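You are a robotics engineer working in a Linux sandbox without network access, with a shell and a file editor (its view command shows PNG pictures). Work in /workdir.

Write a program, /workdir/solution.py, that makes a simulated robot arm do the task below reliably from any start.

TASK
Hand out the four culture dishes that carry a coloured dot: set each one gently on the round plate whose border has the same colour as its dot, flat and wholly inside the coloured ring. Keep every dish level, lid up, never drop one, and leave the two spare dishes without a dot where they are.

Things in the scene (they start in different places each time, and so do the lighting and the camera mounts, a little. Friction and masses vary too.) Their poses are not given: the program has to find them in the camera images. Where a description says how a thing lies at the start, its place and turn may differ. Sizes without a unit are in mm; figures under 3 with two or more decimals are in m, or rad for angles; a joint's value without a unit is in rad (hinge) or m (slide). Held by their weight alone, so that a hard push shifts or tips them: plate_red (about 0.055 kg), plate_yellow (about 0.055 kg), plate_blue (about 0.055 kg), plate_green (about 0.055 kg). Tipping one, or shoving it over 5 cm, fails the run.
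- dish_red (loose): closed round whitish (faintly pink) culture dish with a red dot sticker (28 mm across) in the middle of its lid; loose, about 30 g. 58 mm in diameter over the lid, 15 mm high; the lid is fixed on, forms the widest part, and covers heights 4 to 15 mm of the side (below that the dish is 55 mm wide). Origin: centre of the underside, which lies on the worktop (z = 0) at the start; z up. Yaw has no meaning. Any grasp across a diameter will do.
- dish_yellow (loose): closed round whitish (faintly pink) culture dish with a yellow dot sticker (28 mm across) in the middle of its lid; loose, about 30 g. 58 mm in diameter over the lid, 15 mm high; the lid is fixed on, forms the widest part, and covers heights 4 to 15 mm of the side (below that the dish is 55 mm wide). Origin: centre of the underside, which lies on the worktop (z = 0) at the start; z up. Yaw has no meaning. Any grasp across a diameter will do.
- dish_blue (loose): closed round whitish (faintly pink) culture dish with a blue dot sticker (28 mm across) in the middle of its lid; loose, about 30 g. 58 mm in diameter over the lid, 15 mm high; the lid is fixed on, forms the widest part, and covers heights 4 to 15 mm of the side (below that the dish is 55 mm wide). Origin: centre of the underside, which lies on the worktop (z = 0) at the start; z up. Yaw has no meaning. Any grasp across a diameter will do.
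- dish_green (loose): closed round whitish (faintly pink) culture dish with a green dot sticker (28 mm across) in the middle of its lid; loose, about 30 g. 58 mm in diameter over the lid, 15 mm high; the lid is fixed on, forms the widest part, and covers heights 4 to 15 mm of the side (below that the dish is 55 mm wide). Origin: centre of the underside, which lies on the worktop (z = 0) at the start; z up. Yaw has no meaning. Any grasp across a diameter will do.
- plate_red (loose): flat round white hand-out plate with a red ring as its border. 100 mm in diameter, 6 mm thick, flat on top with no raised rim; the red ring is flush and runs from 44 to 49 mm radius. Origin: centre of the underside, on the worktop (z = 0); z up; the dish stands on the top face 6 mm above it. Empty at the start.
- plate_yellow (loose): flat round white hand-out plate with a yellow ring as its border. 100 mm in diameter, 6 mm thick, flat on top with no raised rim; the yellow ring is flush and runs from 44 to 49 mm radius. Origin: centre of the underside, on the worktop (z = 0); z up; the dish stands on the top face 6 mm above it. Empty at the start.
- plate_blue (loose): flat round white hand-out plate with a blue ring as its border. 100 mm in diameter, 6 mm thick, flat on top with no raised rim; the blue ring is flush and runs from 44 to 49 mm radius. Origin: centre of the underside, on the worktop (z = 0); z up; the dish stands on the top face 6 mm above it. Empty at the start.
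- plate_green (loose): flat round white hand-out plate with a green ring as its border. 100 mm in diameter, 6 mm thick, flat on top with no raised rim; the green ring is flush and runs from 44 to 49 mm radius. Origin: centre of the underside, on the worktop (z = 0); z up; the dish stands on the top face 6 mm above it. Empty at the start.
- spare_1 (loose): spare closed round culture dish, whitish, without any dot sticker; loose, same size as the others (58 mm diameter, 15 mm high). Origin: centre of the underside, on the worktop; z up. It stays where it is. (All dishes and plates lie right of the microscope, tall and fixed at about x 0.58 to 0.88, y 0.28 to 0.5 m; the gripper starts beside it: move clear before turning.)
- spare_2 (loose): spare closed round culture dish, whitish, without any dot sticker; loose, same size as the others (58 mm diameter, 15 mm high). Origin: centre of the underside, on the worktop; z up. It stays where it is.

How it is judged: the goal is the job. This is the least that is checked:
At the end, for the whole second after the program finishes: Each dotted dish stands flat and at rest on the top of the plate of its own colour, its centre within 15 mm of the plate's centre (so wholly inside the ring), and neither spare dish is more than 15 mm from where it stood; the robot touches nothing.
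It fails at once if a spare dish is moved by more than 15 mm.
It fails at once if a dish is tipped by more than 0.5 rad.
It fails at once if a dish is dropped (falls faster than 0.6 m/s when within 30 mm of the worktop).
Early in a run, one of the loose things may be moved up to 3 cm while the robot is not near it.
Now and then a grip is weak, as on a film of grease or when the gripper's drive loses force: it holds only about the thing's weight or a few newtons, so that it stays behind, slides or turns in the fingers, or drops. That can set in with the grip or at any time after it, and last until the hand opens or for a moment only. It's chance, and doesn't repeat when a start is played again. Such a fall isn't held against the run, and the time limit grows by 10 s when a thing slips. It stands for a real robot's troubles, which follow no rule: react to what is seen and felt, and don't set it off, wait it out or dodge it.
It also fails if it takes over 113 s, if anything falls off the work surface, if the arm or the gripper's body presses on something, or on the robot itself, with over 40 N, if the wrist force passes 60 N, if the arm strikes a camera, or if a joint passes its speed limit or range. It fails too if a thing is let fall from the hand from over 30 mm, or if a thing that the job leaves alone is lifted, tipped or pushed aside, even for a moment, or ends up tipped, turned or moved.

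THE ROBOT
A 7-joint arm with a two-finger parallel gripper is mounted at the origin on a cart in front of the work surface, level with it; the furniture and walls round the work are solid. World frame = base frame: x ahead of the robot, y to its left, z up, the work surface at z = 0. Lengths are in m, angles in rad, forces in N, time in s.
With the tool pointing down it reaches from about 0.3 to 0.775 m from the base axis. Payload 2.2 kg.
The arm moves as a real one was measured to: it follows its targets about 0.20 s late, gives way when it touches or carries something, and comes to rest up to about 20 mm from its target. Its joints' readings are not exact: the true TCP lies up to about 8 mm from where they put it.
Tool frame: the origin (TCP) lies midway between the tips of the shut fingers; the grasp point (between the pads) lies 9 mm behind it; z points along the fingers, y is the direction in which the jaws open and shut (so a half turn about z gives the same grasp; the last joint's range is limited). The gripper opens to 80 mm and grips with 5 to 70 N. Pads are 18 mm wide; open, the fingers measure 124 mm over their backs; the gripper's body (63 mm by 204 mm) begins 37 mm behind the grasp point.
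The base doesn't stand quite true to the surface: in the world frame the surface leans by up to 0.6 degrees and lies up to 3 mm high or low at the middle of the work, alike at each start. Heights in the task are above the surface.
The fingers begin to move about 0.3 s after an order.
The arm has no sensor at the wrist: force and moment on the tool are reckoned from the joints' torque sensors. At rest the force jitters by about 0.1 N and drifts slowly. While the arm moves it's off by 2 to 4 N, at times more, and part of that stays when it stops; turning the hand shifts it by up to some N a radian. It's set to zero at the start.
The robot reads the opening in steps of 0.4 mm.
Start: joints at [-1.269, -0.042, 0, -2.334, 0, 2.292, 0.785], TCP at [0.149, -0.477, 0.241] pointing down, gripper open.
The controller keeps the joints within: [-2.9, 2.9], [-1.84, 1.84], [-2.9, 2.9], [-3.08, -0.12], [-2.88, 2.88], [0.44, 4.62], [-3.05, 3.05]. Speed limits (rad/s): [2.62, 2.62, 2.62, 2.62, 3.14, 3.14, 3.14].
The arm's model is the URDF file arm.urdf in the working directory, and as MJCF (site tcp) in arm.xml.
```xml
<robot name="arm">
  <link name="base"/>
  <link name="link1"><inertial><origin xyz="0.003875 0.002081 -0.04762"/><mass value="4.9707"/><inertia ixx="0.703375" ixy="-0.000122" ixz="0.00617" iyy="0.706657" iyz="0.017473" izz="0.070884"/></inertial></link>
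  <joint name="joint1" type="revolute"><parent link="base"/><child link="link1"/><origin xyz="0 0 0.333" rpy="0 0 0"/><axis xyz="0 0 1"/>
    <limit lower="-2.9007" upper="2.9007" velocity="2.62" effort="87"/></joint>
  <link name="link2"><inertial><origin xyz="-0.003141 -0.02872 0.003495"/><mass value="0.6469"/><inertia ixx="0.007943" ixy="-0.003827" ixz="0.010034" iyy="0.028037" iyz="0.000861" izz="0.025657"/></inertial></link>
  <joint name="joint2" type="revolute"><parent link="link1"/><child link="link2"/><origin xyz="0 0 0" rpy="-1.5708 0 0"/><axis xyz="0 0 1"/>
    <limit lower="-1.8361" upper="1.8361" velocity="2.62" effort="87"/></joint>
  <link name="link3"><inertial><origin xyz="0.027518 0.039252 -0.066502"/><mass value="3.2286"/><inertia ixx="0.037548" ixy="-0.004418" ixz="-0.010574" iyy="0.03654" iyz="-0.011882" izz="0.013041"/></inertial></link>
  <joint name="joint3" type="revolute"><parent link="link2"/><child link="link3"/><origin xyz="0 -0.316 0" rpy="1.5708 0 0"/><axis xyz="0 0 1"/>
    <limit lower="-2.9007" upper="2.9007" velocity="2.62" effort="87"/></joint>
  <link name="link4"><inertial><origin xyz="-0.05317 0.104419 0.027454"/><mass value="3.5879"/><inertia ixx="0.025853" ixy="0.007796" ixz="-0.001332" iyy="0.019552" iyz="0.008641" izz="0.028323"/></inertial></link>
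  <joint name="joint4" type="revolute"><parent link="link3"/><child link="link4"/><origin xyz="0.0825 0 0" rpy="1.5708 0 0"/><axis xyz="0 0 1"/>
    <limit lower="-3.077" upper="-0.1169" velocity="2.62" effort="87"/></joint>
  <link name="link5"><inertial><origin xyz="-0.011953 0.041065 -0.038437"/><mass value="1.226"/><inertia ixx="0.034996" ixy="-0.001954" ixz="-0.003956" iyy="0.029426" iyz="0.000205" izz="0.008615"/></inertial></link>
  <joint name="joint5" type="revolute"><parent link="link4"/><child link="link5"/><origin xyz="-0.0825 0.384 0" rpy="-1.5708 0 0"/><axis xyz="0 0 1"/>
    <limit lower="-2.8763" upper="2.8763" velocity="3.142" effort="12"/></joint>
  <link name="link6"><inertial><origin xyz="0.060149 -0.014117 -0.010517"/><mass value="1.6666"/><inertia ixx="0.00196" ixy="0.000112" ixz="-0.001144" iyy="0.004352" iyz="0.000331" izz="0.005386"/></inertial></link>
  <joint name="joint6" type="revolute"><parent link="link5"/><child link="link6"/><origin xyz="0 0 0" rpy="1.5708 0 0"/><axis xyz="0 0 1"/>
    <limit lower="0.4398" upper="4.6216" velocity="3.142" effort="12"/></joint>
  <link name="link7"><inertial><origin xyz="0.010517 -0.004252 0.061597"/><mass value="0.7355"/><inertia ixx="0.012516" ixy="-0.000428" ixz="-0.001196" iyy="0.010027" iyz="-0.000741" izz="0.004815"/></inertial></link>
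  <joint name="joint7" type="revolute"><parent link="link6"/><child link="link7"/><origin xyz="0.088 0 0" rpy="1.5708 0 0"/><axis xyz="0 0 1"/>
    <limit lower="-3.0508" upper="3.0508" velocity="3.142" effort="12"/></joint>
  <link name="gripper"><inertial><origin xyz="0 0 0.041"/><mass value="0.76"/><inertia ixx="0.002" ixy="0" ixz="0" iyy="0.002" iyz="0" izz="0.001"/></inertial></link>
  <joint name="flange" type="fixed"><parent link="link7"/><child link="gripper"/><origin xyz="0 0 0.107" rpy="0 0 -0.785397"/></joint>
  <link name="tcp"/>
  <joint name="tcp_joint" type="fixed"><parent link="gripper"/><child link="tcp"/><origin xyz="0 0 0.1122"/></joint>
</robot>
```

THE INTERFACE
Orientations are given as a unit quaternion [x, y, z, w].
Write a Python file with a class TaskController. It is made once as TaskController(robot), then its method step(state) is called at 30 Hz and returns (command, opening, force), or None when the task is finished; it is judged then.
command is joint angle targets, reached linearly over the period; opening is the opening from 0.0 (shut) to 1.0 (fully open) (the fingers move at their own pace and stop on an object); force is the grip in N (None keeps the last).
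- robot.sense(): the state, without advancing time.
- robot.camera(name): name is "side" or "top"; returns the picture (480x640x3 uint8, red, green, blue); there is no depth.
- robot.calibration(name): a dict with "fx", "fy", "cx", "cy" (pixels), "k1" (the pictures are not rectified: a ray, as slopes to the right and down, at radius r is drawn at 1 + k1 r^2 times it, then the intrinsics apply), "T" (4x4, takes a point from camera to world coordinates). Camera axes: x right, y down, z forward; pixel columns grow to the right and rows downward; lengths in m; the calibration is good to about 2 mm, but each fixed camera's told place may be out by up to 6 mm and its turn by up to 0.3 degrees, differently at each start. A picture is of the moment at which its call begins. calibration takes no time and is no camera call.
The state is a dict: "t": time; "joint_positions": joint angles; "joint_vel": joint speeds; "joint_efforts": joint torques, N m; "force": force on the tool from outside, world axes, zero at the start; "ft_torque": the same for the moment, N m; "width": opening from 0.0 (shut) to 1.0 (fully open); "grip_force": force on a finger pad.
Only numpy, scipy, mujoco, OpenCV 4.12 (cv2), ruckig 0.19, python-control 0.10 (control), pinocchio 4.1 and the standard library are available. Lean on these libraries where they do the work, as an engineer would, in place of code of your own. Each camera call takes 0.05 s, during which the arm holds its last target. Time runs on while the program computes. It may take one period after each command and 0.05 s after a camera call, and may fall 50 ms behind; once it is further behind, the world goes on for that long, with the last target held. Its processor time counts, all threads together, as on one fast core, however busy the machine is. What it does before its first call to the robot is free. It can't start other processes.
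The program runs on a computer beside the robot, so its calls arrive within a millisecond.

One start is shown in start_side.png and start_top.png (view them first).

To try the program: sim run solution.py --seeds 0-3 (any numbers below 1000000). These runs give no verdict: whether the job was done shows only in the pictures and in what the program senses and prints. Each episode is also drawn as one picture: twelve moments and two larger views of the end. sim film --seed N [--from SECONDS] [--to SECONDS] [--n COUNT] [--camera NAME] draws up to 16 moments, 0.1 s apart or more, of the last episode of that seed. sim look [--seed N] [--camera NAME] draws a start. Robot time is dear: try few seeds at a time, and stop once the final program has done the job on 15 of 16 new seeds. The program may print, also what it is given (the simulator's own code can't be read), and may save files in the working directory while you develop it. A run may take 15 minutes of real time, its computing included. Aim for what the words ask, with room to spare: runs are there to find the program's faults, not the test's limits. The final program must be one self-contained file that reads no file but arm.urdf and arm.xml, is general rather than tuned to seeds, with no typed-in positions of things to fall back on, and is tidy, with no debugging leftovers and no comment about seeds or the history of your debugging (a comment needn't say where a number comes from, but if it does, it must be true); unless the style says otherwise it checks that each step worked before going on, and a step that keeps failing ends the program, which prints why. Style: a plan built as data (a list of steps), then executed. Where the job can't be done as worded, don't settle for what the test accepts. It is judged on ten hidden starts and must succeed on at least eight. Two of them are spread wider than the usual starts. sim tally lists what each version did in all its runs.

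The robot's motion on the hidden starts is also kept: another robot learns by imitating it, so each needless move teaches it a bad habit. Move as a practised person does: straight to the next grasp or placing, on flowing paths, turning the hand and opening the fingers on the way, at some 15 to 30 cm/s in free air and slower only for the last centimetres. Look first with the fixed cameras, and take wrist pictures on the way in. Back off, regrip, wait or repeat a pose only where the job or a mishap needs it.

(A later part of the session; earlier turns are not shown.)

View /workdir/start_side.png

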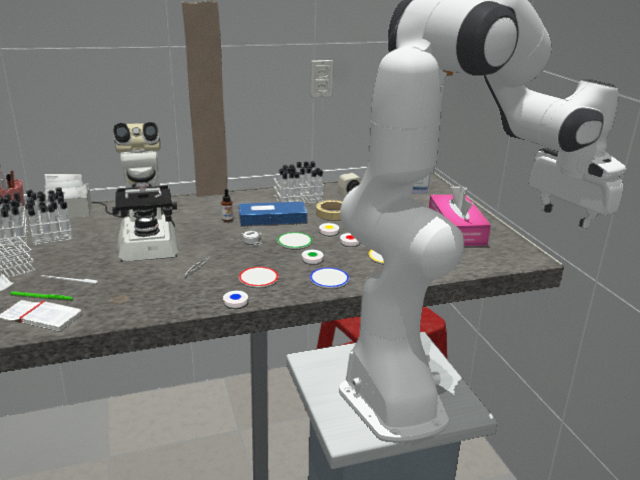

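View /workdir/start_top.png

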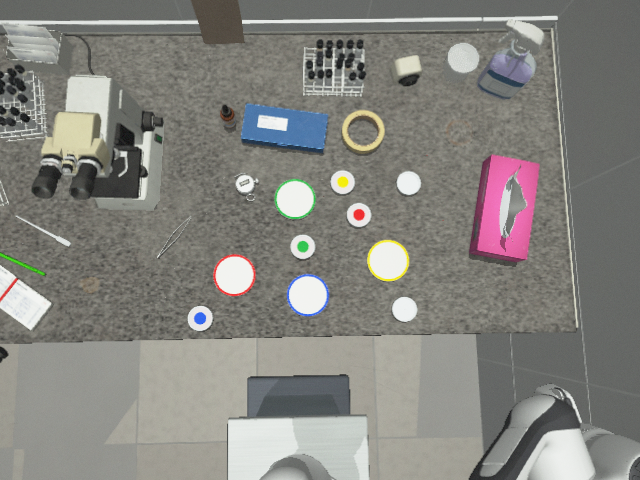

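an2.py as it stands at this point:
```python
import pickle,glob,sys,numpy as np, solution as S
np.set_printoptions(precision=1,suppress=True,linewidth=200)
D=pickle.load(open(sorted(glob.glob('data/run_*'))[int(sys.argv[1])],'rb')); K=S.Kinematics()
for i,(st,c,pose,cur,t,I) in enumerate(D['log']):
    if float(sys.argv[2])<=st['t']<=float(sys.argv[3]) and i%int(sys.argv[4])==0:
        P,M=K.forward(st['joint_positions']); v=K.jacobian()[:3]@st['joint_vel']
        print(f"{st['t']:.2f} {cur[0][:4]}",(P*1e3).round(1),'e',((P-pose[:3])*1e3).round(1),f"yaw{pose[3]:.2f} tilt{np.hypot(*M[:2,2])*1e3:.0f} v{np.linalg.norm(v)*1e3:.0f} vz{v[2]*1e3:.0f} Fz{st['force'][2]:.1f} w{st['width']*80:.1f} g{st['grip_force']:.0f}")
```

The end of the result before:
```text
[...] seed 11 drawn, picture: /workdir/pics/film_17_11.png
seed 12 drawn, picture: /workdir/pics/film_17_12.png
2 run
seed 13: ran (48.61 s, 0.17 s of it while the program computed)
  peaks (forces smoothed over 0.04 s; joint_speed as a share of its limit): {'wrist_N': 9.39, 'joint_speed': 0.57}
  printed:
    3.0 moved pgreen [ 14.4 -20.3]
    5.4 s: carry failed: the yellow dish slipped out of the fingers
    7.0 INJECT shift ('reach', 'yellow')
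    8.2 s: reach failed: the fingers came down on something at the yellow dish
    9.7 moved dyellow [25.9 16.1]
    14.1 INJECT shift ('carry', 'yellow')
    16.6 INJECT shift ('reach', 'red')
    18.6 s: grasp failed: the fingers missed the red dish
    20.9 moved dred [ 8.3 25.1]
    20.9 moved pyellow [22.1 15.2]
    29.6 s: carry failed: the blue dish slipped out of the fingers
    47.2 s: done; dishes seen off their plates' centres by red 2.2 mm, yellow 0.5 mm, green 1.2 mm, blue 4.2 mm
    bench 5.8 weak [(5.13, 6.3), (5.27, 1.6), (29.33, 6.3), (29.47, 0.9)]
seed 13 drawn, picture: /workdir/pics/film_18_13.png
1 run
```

```bash
cd /workdir; python an2.py -1 2.6 5.6 1 | sed 's/  */ /g'; echo; python an2.py -1 7.9 8.5 1| sed 's/  */ /g'; echo; python an2.py -1 28.9 29.7 1| sed 's/  */ /g';  for i in -2 -3; do echo; python an2.py $i 2.7 3.9 1 | sed 's/  */ /g' | grep -B14 -m1 gras; done;  python - <<'E'
import pickle,glob,numpy as np,cv2,solution as S,time
K=S.Kinematics(); o=[];n=0
for f in sorted(glob.glob('data/run_*'))[-9:]:
    D=pickle.load(open(f,'rb')); cam=S.Camera(D['cal']['top']); R=[]
    for _,st,im in D['pics'][1:]:
        e=K.cap(st['joint_positions']); r=S.find_cap(cam,im,e); n+=1
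        if r is None: o.append(cv2.resize(S.Patch(cam,im,e,.07,e[2]).rgb[::-1,::-1,::-1],None,fx=5,fy=5)); print(e)
        else: R.append(r*1e3)
    print(np.mean(R,0).round(1),np.std(R,0).round(1))
print(n,len(o))
if o: cv2.imwrite('m.png',np.hstack(o))
E
```

View /workdir/m.png

View /workdir/pics/film_18_13.png

```text
2.60 reac [305.4 35.1 187.1] e [-2.1 2.1 1.6] yaw-1.19 tilt12 v294 vz-138 Fz1.4 w79.8 g0
2.63 reac [308.2 43.3 182.6] e [-1.9 2. 2. ] yaw-1.18 tilt12 v294 vz-138 Fz1.5 w79.8 g0
2.67 reac [311.1 51.5 178. ] e [-1.5 1.9 2.5] yaw-1.18 tilt12 v295 vz-138 Fz0.6 w79.8 g0
2.70 reac [314.1 59.6 173.3] e [-1.2 1.8 2.8] yaw-1.18 tilt12 v296 vz-141 Fz-0.2 w79.8 g0
2.73 reac [317. 67.8 168.6] e [-0.9 1.7 3.1] yaw-1.18 tilt12 v297 vz-144 Fz1.4 w79.8 g0
2.77 reac [319.9 75.9 163.7] e [-0.5 1.6 3.2] yaw-1.18 tilt11 v298 vz-149 Fz1.2 w79.8 g0
2.80 reac [322.8 84.1 158.7] e [-0.3 1.4 3.2] yaw-1.18 tilt10 v301 vz-151 Fz2.7 w79.8 g0
2.83 reac [325.6 92.2 153.6] e [-0. 1.3 3.1] yaw-1.18 tilt9 v301 vz-155 Fz0.4 w79.8 g0
2.87 reac [328.4 100.4 148.4] e [0.1 1.2 2.9] yaw-1.17 tilt8 v303 vz-158 Fz0.0 w79.8 g0
2.90 reac [331.1 108.5 143.1] e [0.3 1.1 2.6] yaw-1.17 tilt7 v304 vz-161 Fz0.6 w79.8 g0
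2.93 reac [333.8 116.7 137.8] e [ -9.2 -29.5 20.7] yaw-1.17 tilt6 v304 vz-161 Fz0.7 w79.8 g0
3.02 reac [340.5 137.1 124.4] e [-2.5 -9.1 7.3] yaw-1.17 tilt3 v301 vz-162 Fz1.0 w79.8 g0
3.05 reac [342.9 144.8 119.1] e [-0.1 -1.5 2. ] yaw-1.17 tilt1 v277 vz-159 Fz1.2 w79.8 g0
3.08 reac [345. 151.9 113.9] e [-0.1 -1. 0.9] yaw-1.17 tilt1 v272 vz-151 Fz0.0 w79.8 g0
3.12 reac [347.5 159.4 108.9] e [-0. -1.8 0.9] yaw-1.16 tilt1 v287 vz-149 Fz1.6 w79.8 g0
3.15 reac [350.1 167.4 103.9] e [ 0.3 -2. 0.9] yaw-1.16 tilt0 v297 vz-148 Fz0.8 w79.8 g0
3.18 reac [352.4 175.8 99. ] e [ 0.6 -1.8 1. ] yaw-1.16 tilt0 v304 vz-148 Fz-0.2 w79.8 g0
3.22 reac [354.7 184.4 94. ] e [ 1. -1.5 1. ] yaw-1.16 tilt1 v308 vz-151 Fz1.0 w79.8 g0
3.25 reac [356.8 193.1 88.9] e [ 1.2 -1. 0.9] yaw-1.16 tilt1 v308 vz-152 Fz1.7 w79.8 g0
3.28 reac [358.9 201.7 83.8] e [ 1.3 -0.5 0.8] yaw-1.16 tilt1 v304 vz-156 Fz1.3 w79.8 g0
3.32 reac [360.8 209.9 78.6] e [ 1.4 -0.1 0.6] yaw-1.16 tilt1 v294 vz-156 Fz1.1 w79.8 g0
3.35 reac [362.7 217.7 73.4] e [1.4 0.3 0.4] yaw-1.16 tilt1 v281 vz-158 Fz1.5 w79.8 g0
3.38 reac [364.6 224.9 68.2] e [1.4 0.6 0.2] yaw-1.16 tilt0 v264 vz-158 Fz1.0 w79.8 g0
3.42 reac [366.5 231.3 63. ] e [ 1.3 0.7 -0. ] yaw-1.16 tilt0 v245 vz-157 Fz0.6 w79.8 g0
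3.45 reac [368.4 236.8 57.8] e [ 1.3 0.8 -0.2] yaw-1.16 tilt0 v226 vz-156 Fz1.1 w79.8 g0
3.48 reac [370.3 241.5 52.7] e [ 1.3 0.8 -0.4] yaw-1.16 tilt0 v205 vz-149 Fz0.7 w79.8 g0
3.52 reac [372.2 245.3 47.9] e [ 1.3 0.7 -0.5] yaw-1.15 tilt0 v183 vz-139 Fz1.4 w79.8 g0
3.55 reac [374.1 248.4 43.5] e [ 1.3 0.6 -0.5] yaw-1.15 tilt0 v159 vz-128 Fz0.4 w79.8 g0
3.58 reac [375.8 250.6 39.6] e [ 1.4 0.4 -0.5] yaw-1.15 tilt0 v131 vz-110 Fz-0.3 w79.8 g0
3.62 reac [377.3 252.1 36.3] e [ 1.4 0.3 -0.5] yaw-1.15 tilt1 v104 vz-89 Fz-0.3 w79.8 g0
3.65 reac [378.3 253. 33.5] e [ 1.3 0.1 -0.4] yaw-1.15 tilt1 v81 vz-74 Fz1.3 w79.8 g0
3.68 reac [378.9 253.5 31.3] e [ 1.3 -0. 3.6] yaw-1.15 tilt1 v64 vz-62 Fz0.4 w79.8 g0
3.72 reac [379.2 253.7 29.4] e [ 1.3 -0.1 1.7] yaw-1.15 tilt1 v54 vz-54 Fz0.5 w79.8 g0
3.75 reac [379.2 253.7 27.7] e [ 1.2 -0.2 -0. ] yaw-1.15 tilt0 v50 vz-50 Fz1.3 w79.8 g0
3.78 reac [379.1 253.6 26. ] e [ 1.1 -0.3 -0.3] yaw-1.15 tilt0 v50 vz-50 Fz1.0 w79.8 g0
3.82 reac [378.9 253.6 24.4] e [ 1. -0.3 -0.3] yaw-1.15 tilt1 v48 vz-48 Fz0.4 w79.8 g0
3.85 reac [378.9 253.5 22.7] e [ 0.9 -0.3 -0.2] yaw-1.15 tilt1 v49 vz-49 Fz0.3 w79.8 g0
3.88 reac [378.8 253.5 21.1] e [ 0.9 -0.3 -0.2] yaw-1.15 tilt1 v49 vz-49 Fz0.6 w79.8 g0
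3.92 reac [378.8 253.6 19.5] e [ 0.8 -0.3 -0.1] yaw-1.15 tilt1 v50 vz-50 Fz1.6 w79.8 g0
3.95 reac [378.7 253.6 17.9] e [ 0.8 -0.3 -0.1] yaw-1.15 tilt1 v48 vz-48 Fz2.1 w79.8 g0
3.98 reac [378.7 253.6 16.3] e [ 0.8 -0.2 -0. ] yaw-1.15 tilt1 v48 vz-48 Fz1.1 w79.8 g0
4.02 reac [378.7 253.7 14.7] e [ 0.8 -0.2 0. ] yaw-1.15 tilt1 v49 vz-49 Fz1.1 w79.8 g0
4.05 reac [378.7 253.7 13.1] e [ 0.8 -0.2 0.1] yaw-1.15 tilt1 v48 vz-48 Fz0.8 w79.8 g0
4.08 reac [378.7 253.7 11.6] e [ 0.8 -0.2 0.1] yaw-1.15 tilt1 v41 vz-41 Fz1.0 w79.8 g0
4.12 reac [378.7 253.7 10.4] e [ 0.8 -0.1 0.2] yaw-1.15 tilt0 v33 vz-33 Fz0.4 w79.8 g0
4.15 reac [378.7 253.7 9.4] e [ 0.8 -0.2 0.2] yaw-1.15 tilt0 v25 vz-25 Fz-0.1 w79.8 g0
4.18 reac [378.7 253.7 8.7] e [ 0.7 -0.2 0.2] yaw-1.15 tilt0 v20 vz-20 Fz0.8 w79.8 g0
4.22 reac [378.6 253.6 8.1] e [ 0.7 -0.2 0.1] yaw-1.15 tilt1 v20 vz-20 Fz1.2 w79.8 g0
4.25 reac [378.5 253.6 7.5] e [ 0.6 -0.3 0.1] yaw-1.15 tilt1 v19 vz-19 Fz2.9 w79.8 g0
4.28 reac [378.5 253.6 6.9] e [ 0.5 -0.3 0. ] yaw-1.15 tilt1 v19 vz-19 Fz1.8 w79.8 g0
4.32 reac [378.4 253.6 6.3] e [ 0.5 -0.3 0. ] yaw-1.15 tilt1 v17 vz-17 Fz1.7 w79.8 g0
4.35 gras [378.5 253.6 5.8] e [0. 0. 0.] yaw-1.15 tilt1 v5 vz-1 Fz15.6 w79.8 g8
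4.38 gras [378.5 253.6 5.8] e [0. 0. 0.] yaw-1.15 tilt0 v1 vz-1 Fz8.2 w79.8 g3
4.47 gras [378.5 253.6 6. ] e [0.1 0. 0.1] yaw-1.15 tilt0 v8 vz5 Fz2.2 w79.8 g0
4.50 gras [378.6 253.7 6. ] e [ 0.1 0.1 -0.1] yaw-1.15 tilt0 v2 vz-1 Fz1.8 w79.8 g0
4.53 gras [378.6 253.7 6. ] e [ 0.1 0.1 -0.5] yaw-1.15 tilt0 v3 vz2 Fz1.0 w79.8 g0
4.57 gras [378.8 253.8 6.3] e [ 0.3 0.2 -0.9] yaw-1.15 tilt1 v14 vz11 Fz1.5 w79.8 g0
4.60 gras [379. 253.9 6.7] e [ 0.5 0.3 -1.1] yaw-1.15 tilt1 v15 vz14 Fz0.7 w79.8 g0
4.63 gras [379.1 254. 7.1] e [ 0.6 0.4 -1.2] yaw-1.15 tilt1 v12 vz12 Fz0.1 w79.8 g0
4.67 gras [379.2 254. 7.5] e [ 0.7 0.4 -1.2] yaw-1.15 tilt1 v9 vz8 Fz-0.5 w79.4 g0
4.70 gras [379.2 254.1 7.7] e [ 0.7 0.5 -1.1] yaw-1.15 tilt1 v7 vz7 Fz-0.2 w77.9 g0
4.73 gras [379.3 254.1 7.9] e [ 0.8 0.5 -0.9] yaw-1.15 tilt1 v7 vz7 Fz-0.5 w75.2 g0
4.77 gras [379.3 254.2 8.1] e [ 0.8 0.6 -0.6] yaw-1.15 tilt1 v7 vz6 Fz-0.4 w72.5 g0
4.80 gras [379.3 254.2 8.4] e [ 0.8 0.6 -0.4] yaw-1.15 tilt1 v9 vz9 Fz-0.4 w69.4 g0
4.83 gras [379.4 254.2 8.6] e [ 0.9 0.6 -0.2] yaw-1.15 tilt2 v7 vz7 Fz0.0 w65.9 g0
4.87 gras [379.4 254.2 8.8] e [0.9 0.6 0. ] yaw-1.15 tilt2 v6 vz5 Fz-0.1 w62.9 g0
4.90 gras [379.3 254.1 9. ] e [0.8 0.5 0.2] yaw-1.15 tilt2 v5 vz4 Fz0.1 w59.4 g0
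4.93 gras [379.2 254.1 9.1] e [0.7 0.5 0.3] yaw-1.15 tilt2 v4 vz2 Fz-0.5 w57.5 g15
4.97 gras [379.1 254. 9.1] e [0.6 0.4 0.3] yaw-1.15 tilt1 v3 vz1 Fz-0.5 w57.5 g15
5.00 carr [379. 254. 9.] e [0.5 0.4 0.2] yaw-1.15 tilt1 v6 vz-3 Fz-0.2 w57.5 g15
5.03 carr [378.9 253.9 9. ] e [0.5 0.3 0.2] yaw-1.15 tilt1 v1 vz1 Fz0.5 w57.5 g15
5.07 carr [378.9 253.9 9. ] e [0.4 0.3 0.2] yaw-1.15 tilt1 v2 vz0 Fz0.3 w57.5 g15
5.10 carr [378.9 253.9 9. ] e [0.5 0.3 0.2] yaw-1.15 tilt1 v1 vz0 Fz0.1 w57.5 g15
5.13 carr [378.9 253.9 9.1] e [0.4 0.3 0.2] yaw-1.15 tilt1 v5 vz4 Fz-0.2 w57.8 g6
5.17 carr [379. 253.9 9.5] e [0.5 0.3 0.2] yaw-1.15 tilt1 v15 vz15 Fz-0.3 w57.8 g2
5.20 carr [378.9 253.9 10.2] e [0.4 0.3 0.2] yaw-1.15 tilt2 v28 vz28 Fz-0.9 w57.8 g2
5.23 carr [378.9 253.9 11.4] e [0.4 0.3 0.2] yaw-1.15 tilt2 v44 vz44 Fz-1.3 w57.8 g2
5.27 carr [378.9 253.9 13.2] e [0.4 0.3 0.2] yaw-1.15 tilt2 v64 vz64 Fz-0.2 w57.8 g2
5.30 carr [378.8 253.8 15.7] e [0.3 0.2 0.2] yaw-1.15 tilt2 v83 vz83 Fz-1.2 w57.8 g2
5.33 carr [378.7 253.7 18.7] e [0.2 0.1 0.1] yaw-1.15 tilt2 v99 vz99 Fz-1.0 w57.8 g2
5.37 carr [378.6 253.7 22.3] e [0.1 0.1 0.1] yaw-1.15 tilt2 v112 vz112 Fz-0.5 w53.6 g0
5.40 reco [378.4 253.6 26.2] e [-0. -0. -9.2] yaw-1.15 tilt1 v124 vz124 Fz-0.7 w47.0 g0
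5.43 reco [378.3 253.5 30.3] e [-0.2 -0.1 -5. ] yaw-1.15 tilt1 v128 vz128 Fz-0.6 w40.5 g0
5.47 reco [378.1 253.3 34.6] e [-0.5 1.1 -0.8] yaw-1.15 tilt0 v129 vz128 Fz-0.3 w33.9 g0
5.50 reco [378. 253.1 38.9] e [-0.6 0.9 0.1] yaw-1.15 tilt0 v131 vz131 Fz0.5 w27.0 g0
5.53 reco [377.9 252.5 43.3] e [-0.7 0.3 0.3] yaw-1.15 tilt0 v138 vz136 Fz0.0 w20.4 g0
5.57 reco [378. 251.4 47.9] e [-0.7 0.2 0.5] yaw-1.15 tilt0 v149 vz143 Fz-0.8 w13.9 g0
5.60 reco [378.1 249.8 52.8] e [-0.7 0.2 0.6] yaw-1.15 tilt1 v161 vz151 Fz-0.5 w7.7 g0

7.90 reac [357.5 241.1 36.3] e [ 0.2 -1.5 -0.5] yaw-1.01 tilt2 v78 vz-47 Fz1.4 w79.8 g0
7.93 reac [355.7 241. 34.6] e [-0.3 -1.1 0. ] yaw-1.01 tilt3 v70 vz-55 Fz1.7 w79.8 g0
7.97 reac [354.6 241. 32.7] e [-0.6 -0.6 0.4] yaw-1.01 tilt3 v61 vz-56 Fz0.7 w79.8 g0
8.00 reac [353.9 241. 30.8] e [-0.9 -0.2 4.6] yaw-1.01 tilt3 v58 vz-56 Fz1.1 w79.8 g0
8.03 reac [353.4 241.1 29. ] e [-1.2 -0. 2.8] yaw-1.01 tilt3 v56 vz-54 Fz1.4 w79.8 g0
8.07 reac [352.9 241. 27.2] e [-1.7 -0. 1. ] yaw-1.01 tilt3 v57 vz-55 Fz1.4 w79.8 g0
8.10 reac [352.6 240.9 25.4] e [-1.9 -0.2 0.5] yaw-1.01 tilt2 v55 vz-54 Fz2.5 w79.8 g0
8.13 reac [352.6 240.8 23.6] e [-2. -0.2 0.4] yaw-1.01 tilt2 v53 vz-53 Fz0.9 w79.8 g0
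8.17 reac [352.7 240.9 21.9] e [-1.9 -0.1 0.4] yaw-1.01 tilt2 v52 vz-51 Fz1.1 w79.8 g0
8.20 reco [353.3 241.3 20.4] e [0. 0. 0.] yaw-1.01 tilt0 v66 vz-1 Fz28.2 w79.8 g15
8.23 reco [354.7 242.3 20.4] e [ 1.5 1. -0. ] yaw-1.01 tilt6 v36 vz-9 Fz4.9 w79.8 g2
8.27 reco [355.7 242.9 20.2] e [ 2.4 1.7 -0.2] yaw-1.01 tilt9 v35 vz-2 Fz8.3 w79.8 g4
8.30 reco [356.4 243.4 20.3] e [ 3.1 2.1 -0.2] yaw-1.01 tilt11 v12 vz6 Fz4.0 w79.8 g2
8.33 reco [356.5 243.5 20.5] e [ 3.2 2.2 -0.1] yaw-1.01 tilt11 v4 vz3 Fz0.4 w79.8 g0
8.37 reco [356.4 243.4 20.7] e [ 3.1 2.1 -0.2] yaw-1.01 tilt10 v13 vz9 Fz0.2 w79.8 g0
8.40 reco [356. 243.2 21.2] e [ 2.7 1.9 -0.5] yaw-1.01 tilt7 v27 vz23 Fz-0.3 w79.8 g0
8.43 reco [355.6 242.8 22.3] e [ 2.3 1.6 -0.6] yaw-1.01 tilt5 v45 vz42 Fz-0.9 w79.8 g0
8.47 reco [355. 242.5 24. ] e [ 1.8 1.2 -0.6] yaw-1.01 tilt3 v67 vz64 Fz-1.6 w79.8 g0
8.50 reco [354.5 242.1 26.5] e [ 1.3 0.9 -0.6] yaw-1.01 tilt1 v88 vz86 Fz-1.0 w79.8 g0

28.90 gras [674. 16.9 9.8] e [-0.1 0.7 0. ] yaw-1.72 tilt0 v4 vz-3 Fz1.5 w77.9 g0
28.93 gras [674. 16.9 9.7] e [-0.2 0.7 -0.1] yaw-1.72 tilt0 v4 vz-3 Fz1.1 w75.2 g0
28.97 gras [673.9 16.9 9.6] e [-0.2 0.7 -0.2] yaw-1.72 tilt0 v3 vz-3 Fz0.8 w72.5 g0
29.00 gras [673.9 16.9 9.5] e [-0.3 0.7 -0.3] yaw-1.72 tilt0 v1 vz-1 Fz0.9 w69.4 g0
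29.03 gras [673.9 16.9 9.5] e [-0.3 0.7 -0.3] yaw-1.72 tilt1 v2 vz0 Fz0.7 w65.9 g0
29.07 gras [673.9 16.9 9.4] e [-0.3 0.7 -0.3] yaw-1.72 tilt1 v1 vz1 Fz0.7 w62.9 g0
29.10 gras [673.9 16.9 9.5] e [-0.3 0.7 -0.3] yaw-1.72 tilt1 v3 vz-1 Fz0.6 w59.4 g0
29.13 gras [673.9 16.9 9.5] e [-0.3 0.7 -0.3] yaw-1.72 tilt1 v1 vz-1 Fz0.7 w57.5 g15
29.17 gras [673.9 16.9 9.5] e [-0.3 0.7 -0.3] yaw-1.72 tilt1 v1 vz-1 Fz0.6 w57.5 g15
29.20 carr [673.9 16.9 9.5] e [-0.3 0.7 -0.3] yaw-1.72 tilt1 v1 vz1 Fz0.5 w57.5 g15
29.23 carr [673.9 16.9 9.5] e [-0.3 0.7 -0.3] yaw-1.72 tilt1 v1 vz0 Fz0.5 w57.5 g15
29.27 carr [673.9 16.9 9.5] e [-0.3 0.7 -0.3] yaw-1.72 tilt1 v1 vz-1 Fz0.4 w57.5 g15
29.30 carr [673.9 16.9 9.5] e [-0.3 0.7 -0.3] yaw-1.72 tilt1 v1 vz0 Fz-0.1 w57.5 g15
29.33 carr [674. 16.9 9.5] e [-0.2 0.7 -0.4] yaw-1.72 tilt0 v5 vz2 Fz0.1 w57.8 g6
29.37 carr [674.2 16.9 9.7] e [ 0. 0.7 -0.6] yaw-1.72 tilt0 v11 vz7 Fz-0.4 w57.8 g2
29.40 carr [674.5 16.9 10.1] e [ 0.4 0.7 -0.9] yaw-1.72 tilt1 v18 vz15 Fz-0.5 w57.8 g1
29.43 carr [675. 16.9 11. ] e [ 0.8 0.8 -1.2] yaw-1.72 tilt2 v43 vz38 Fz-3.2 w57.8 g1
29.47 carr [675.7 16.9 12.8] e [ 1.5 0.8 -1.3] yaw-1.72 tilt4 v66 vz64 Fz-1.4 w57.8 g1
29.50 carr [676. 16.9 15.3] e [ 1.8 0.8 -1.3] yaw-1.72 tilt4 v87 vz87 Fz-0.3 w57.8 g1
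29.53 carr [676.1 16.9 18.4] e [ 1.9 0.8 -1.2] yaw-1.72 tilt3 v107 vz107 Fz-1.1 w57.5 g0
29.57 carr [676. 16.9 22.2] e [ 1.8 0.8 -1. ] yaw-1.72 tilt2 v121 vz121 Fz-0.7 w51.3 g0
29.60 reco [675.7 16.9 26.3] e [ 1.6 0.8 -9.8] yaw-1.72 tilt1 v129 vz128 Fz-0.7 w44.3 g0
29.63 reco [675.5 16.9 30.7] e [ 1.3 0.8 -5.4] yaw-1.72 tilt0 v134 vz134 Fz-0.4 w37.8 g0
29.67 reco [675.1 16.9 35.2] e [ 2.3 1.7 -0.9] yaw-1.72 tilt1 v135 vz135 Fz-0.5 w31.2 g0
29.70 reco [674.5 16.7 39.8] e [1.8 1.5 0.3] yaw-1.72 tilt1 v141 vz139 Fz-0.1 w24.7 g0


2.72 reac [ 499.4 -314.6 8.7] e [0.7 1.1 0. ] yaw-1.25 tilt0 v19 vz-18 Fz0.2 w79.8 g0
2.75 reac [ 499.3 -314.6 8.1] e [0.6 1.1 0. ] yaw-1.25 tilt0 v16 vz-16 Fz0.1 w79.8 g0
2.78 reac [ 499.3 -314.5 7.5] e [0.6 1.2 0. ] yaw-1.25 tilt1 v18 vz-18 Fz1.0 w79.8 g0
2.82 reac [ 499.2 -314.5 6.9] e [ 0.5 1.2 -0. ] yaw-1.25 tilt1 v18 vz-18 Fz0.5 w79.8 g0
2.85 reac [ 499.2 -314.5 6.3] e [ 0.5 1.2 -0. ] yaw-1.25 tilt1 v18 vz-18 Fz0.7 w79.8 g0
2.88 reac [ 499.1 -314.5 5.7] e [ 0.4 1.2 -0.1] yaw-1.25 tilt1 v17 vz-17 Fz1.1 w79.8 g0
2.92 reac [ 499.1 -314.5 5.1] e [ 0.4 1.3 -0.1] yaw-1.25 tilt1 v19 vz-19 Fz0.3 w79.8 g0
2.95 reac [ 499.1 -314.5 4.6] e [ 0.4 1.2 -0.1] yaw-1.25 tilt1 v18 vz-18 Fz0.5 w79.8 g0
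2.98 reac [ 499.1 -314.5 4. ] e [ 0.4 1.2 -0.1] yaw-1.25 tilt1 v16 vz-16 Fz1.0 w79.8 g0
3.02 reac [ 499.1 -314.5 3.4] e [ 0.4 1.2 -0.1] yaw-1.25 tilt1 v17 vz-17 Fz0.1 w79.8 g0
3.05 reac [ 499.1 -314.6 2.8] e [ 0.4 1.2 -0.1] yaw-1.25 tilt1 v17 vz-16 Fz0.5 w79.8 g0
3.08 gras [ 499.1 -314.6 2.3] e [0. 0. 0.] yaw-1.25 tilt1 v3 vz-1 Fz15.6 w79.8 g8
[-4.5  2.6] [1.2 2.5]
[-2.4  1.5] [1.3 0.9]
[-2.8  2.9] [1.1 1.5]
[-3.6  0.7] [0.8 1.4]
[-3.3  3.7] [1.2 2.3]
[3.3 4.8] [0.7 1.4]
[-3.9  6.1] [0.8 1.9]
[ 0.59424918 -0.15778152  0.35133409]
[ 0.55857525 -0.00567106  0.35082586]
[-9.7  0.5] [1.2 2.8]
[-0.1  4.2] [0.7 1.8]
197 2
```

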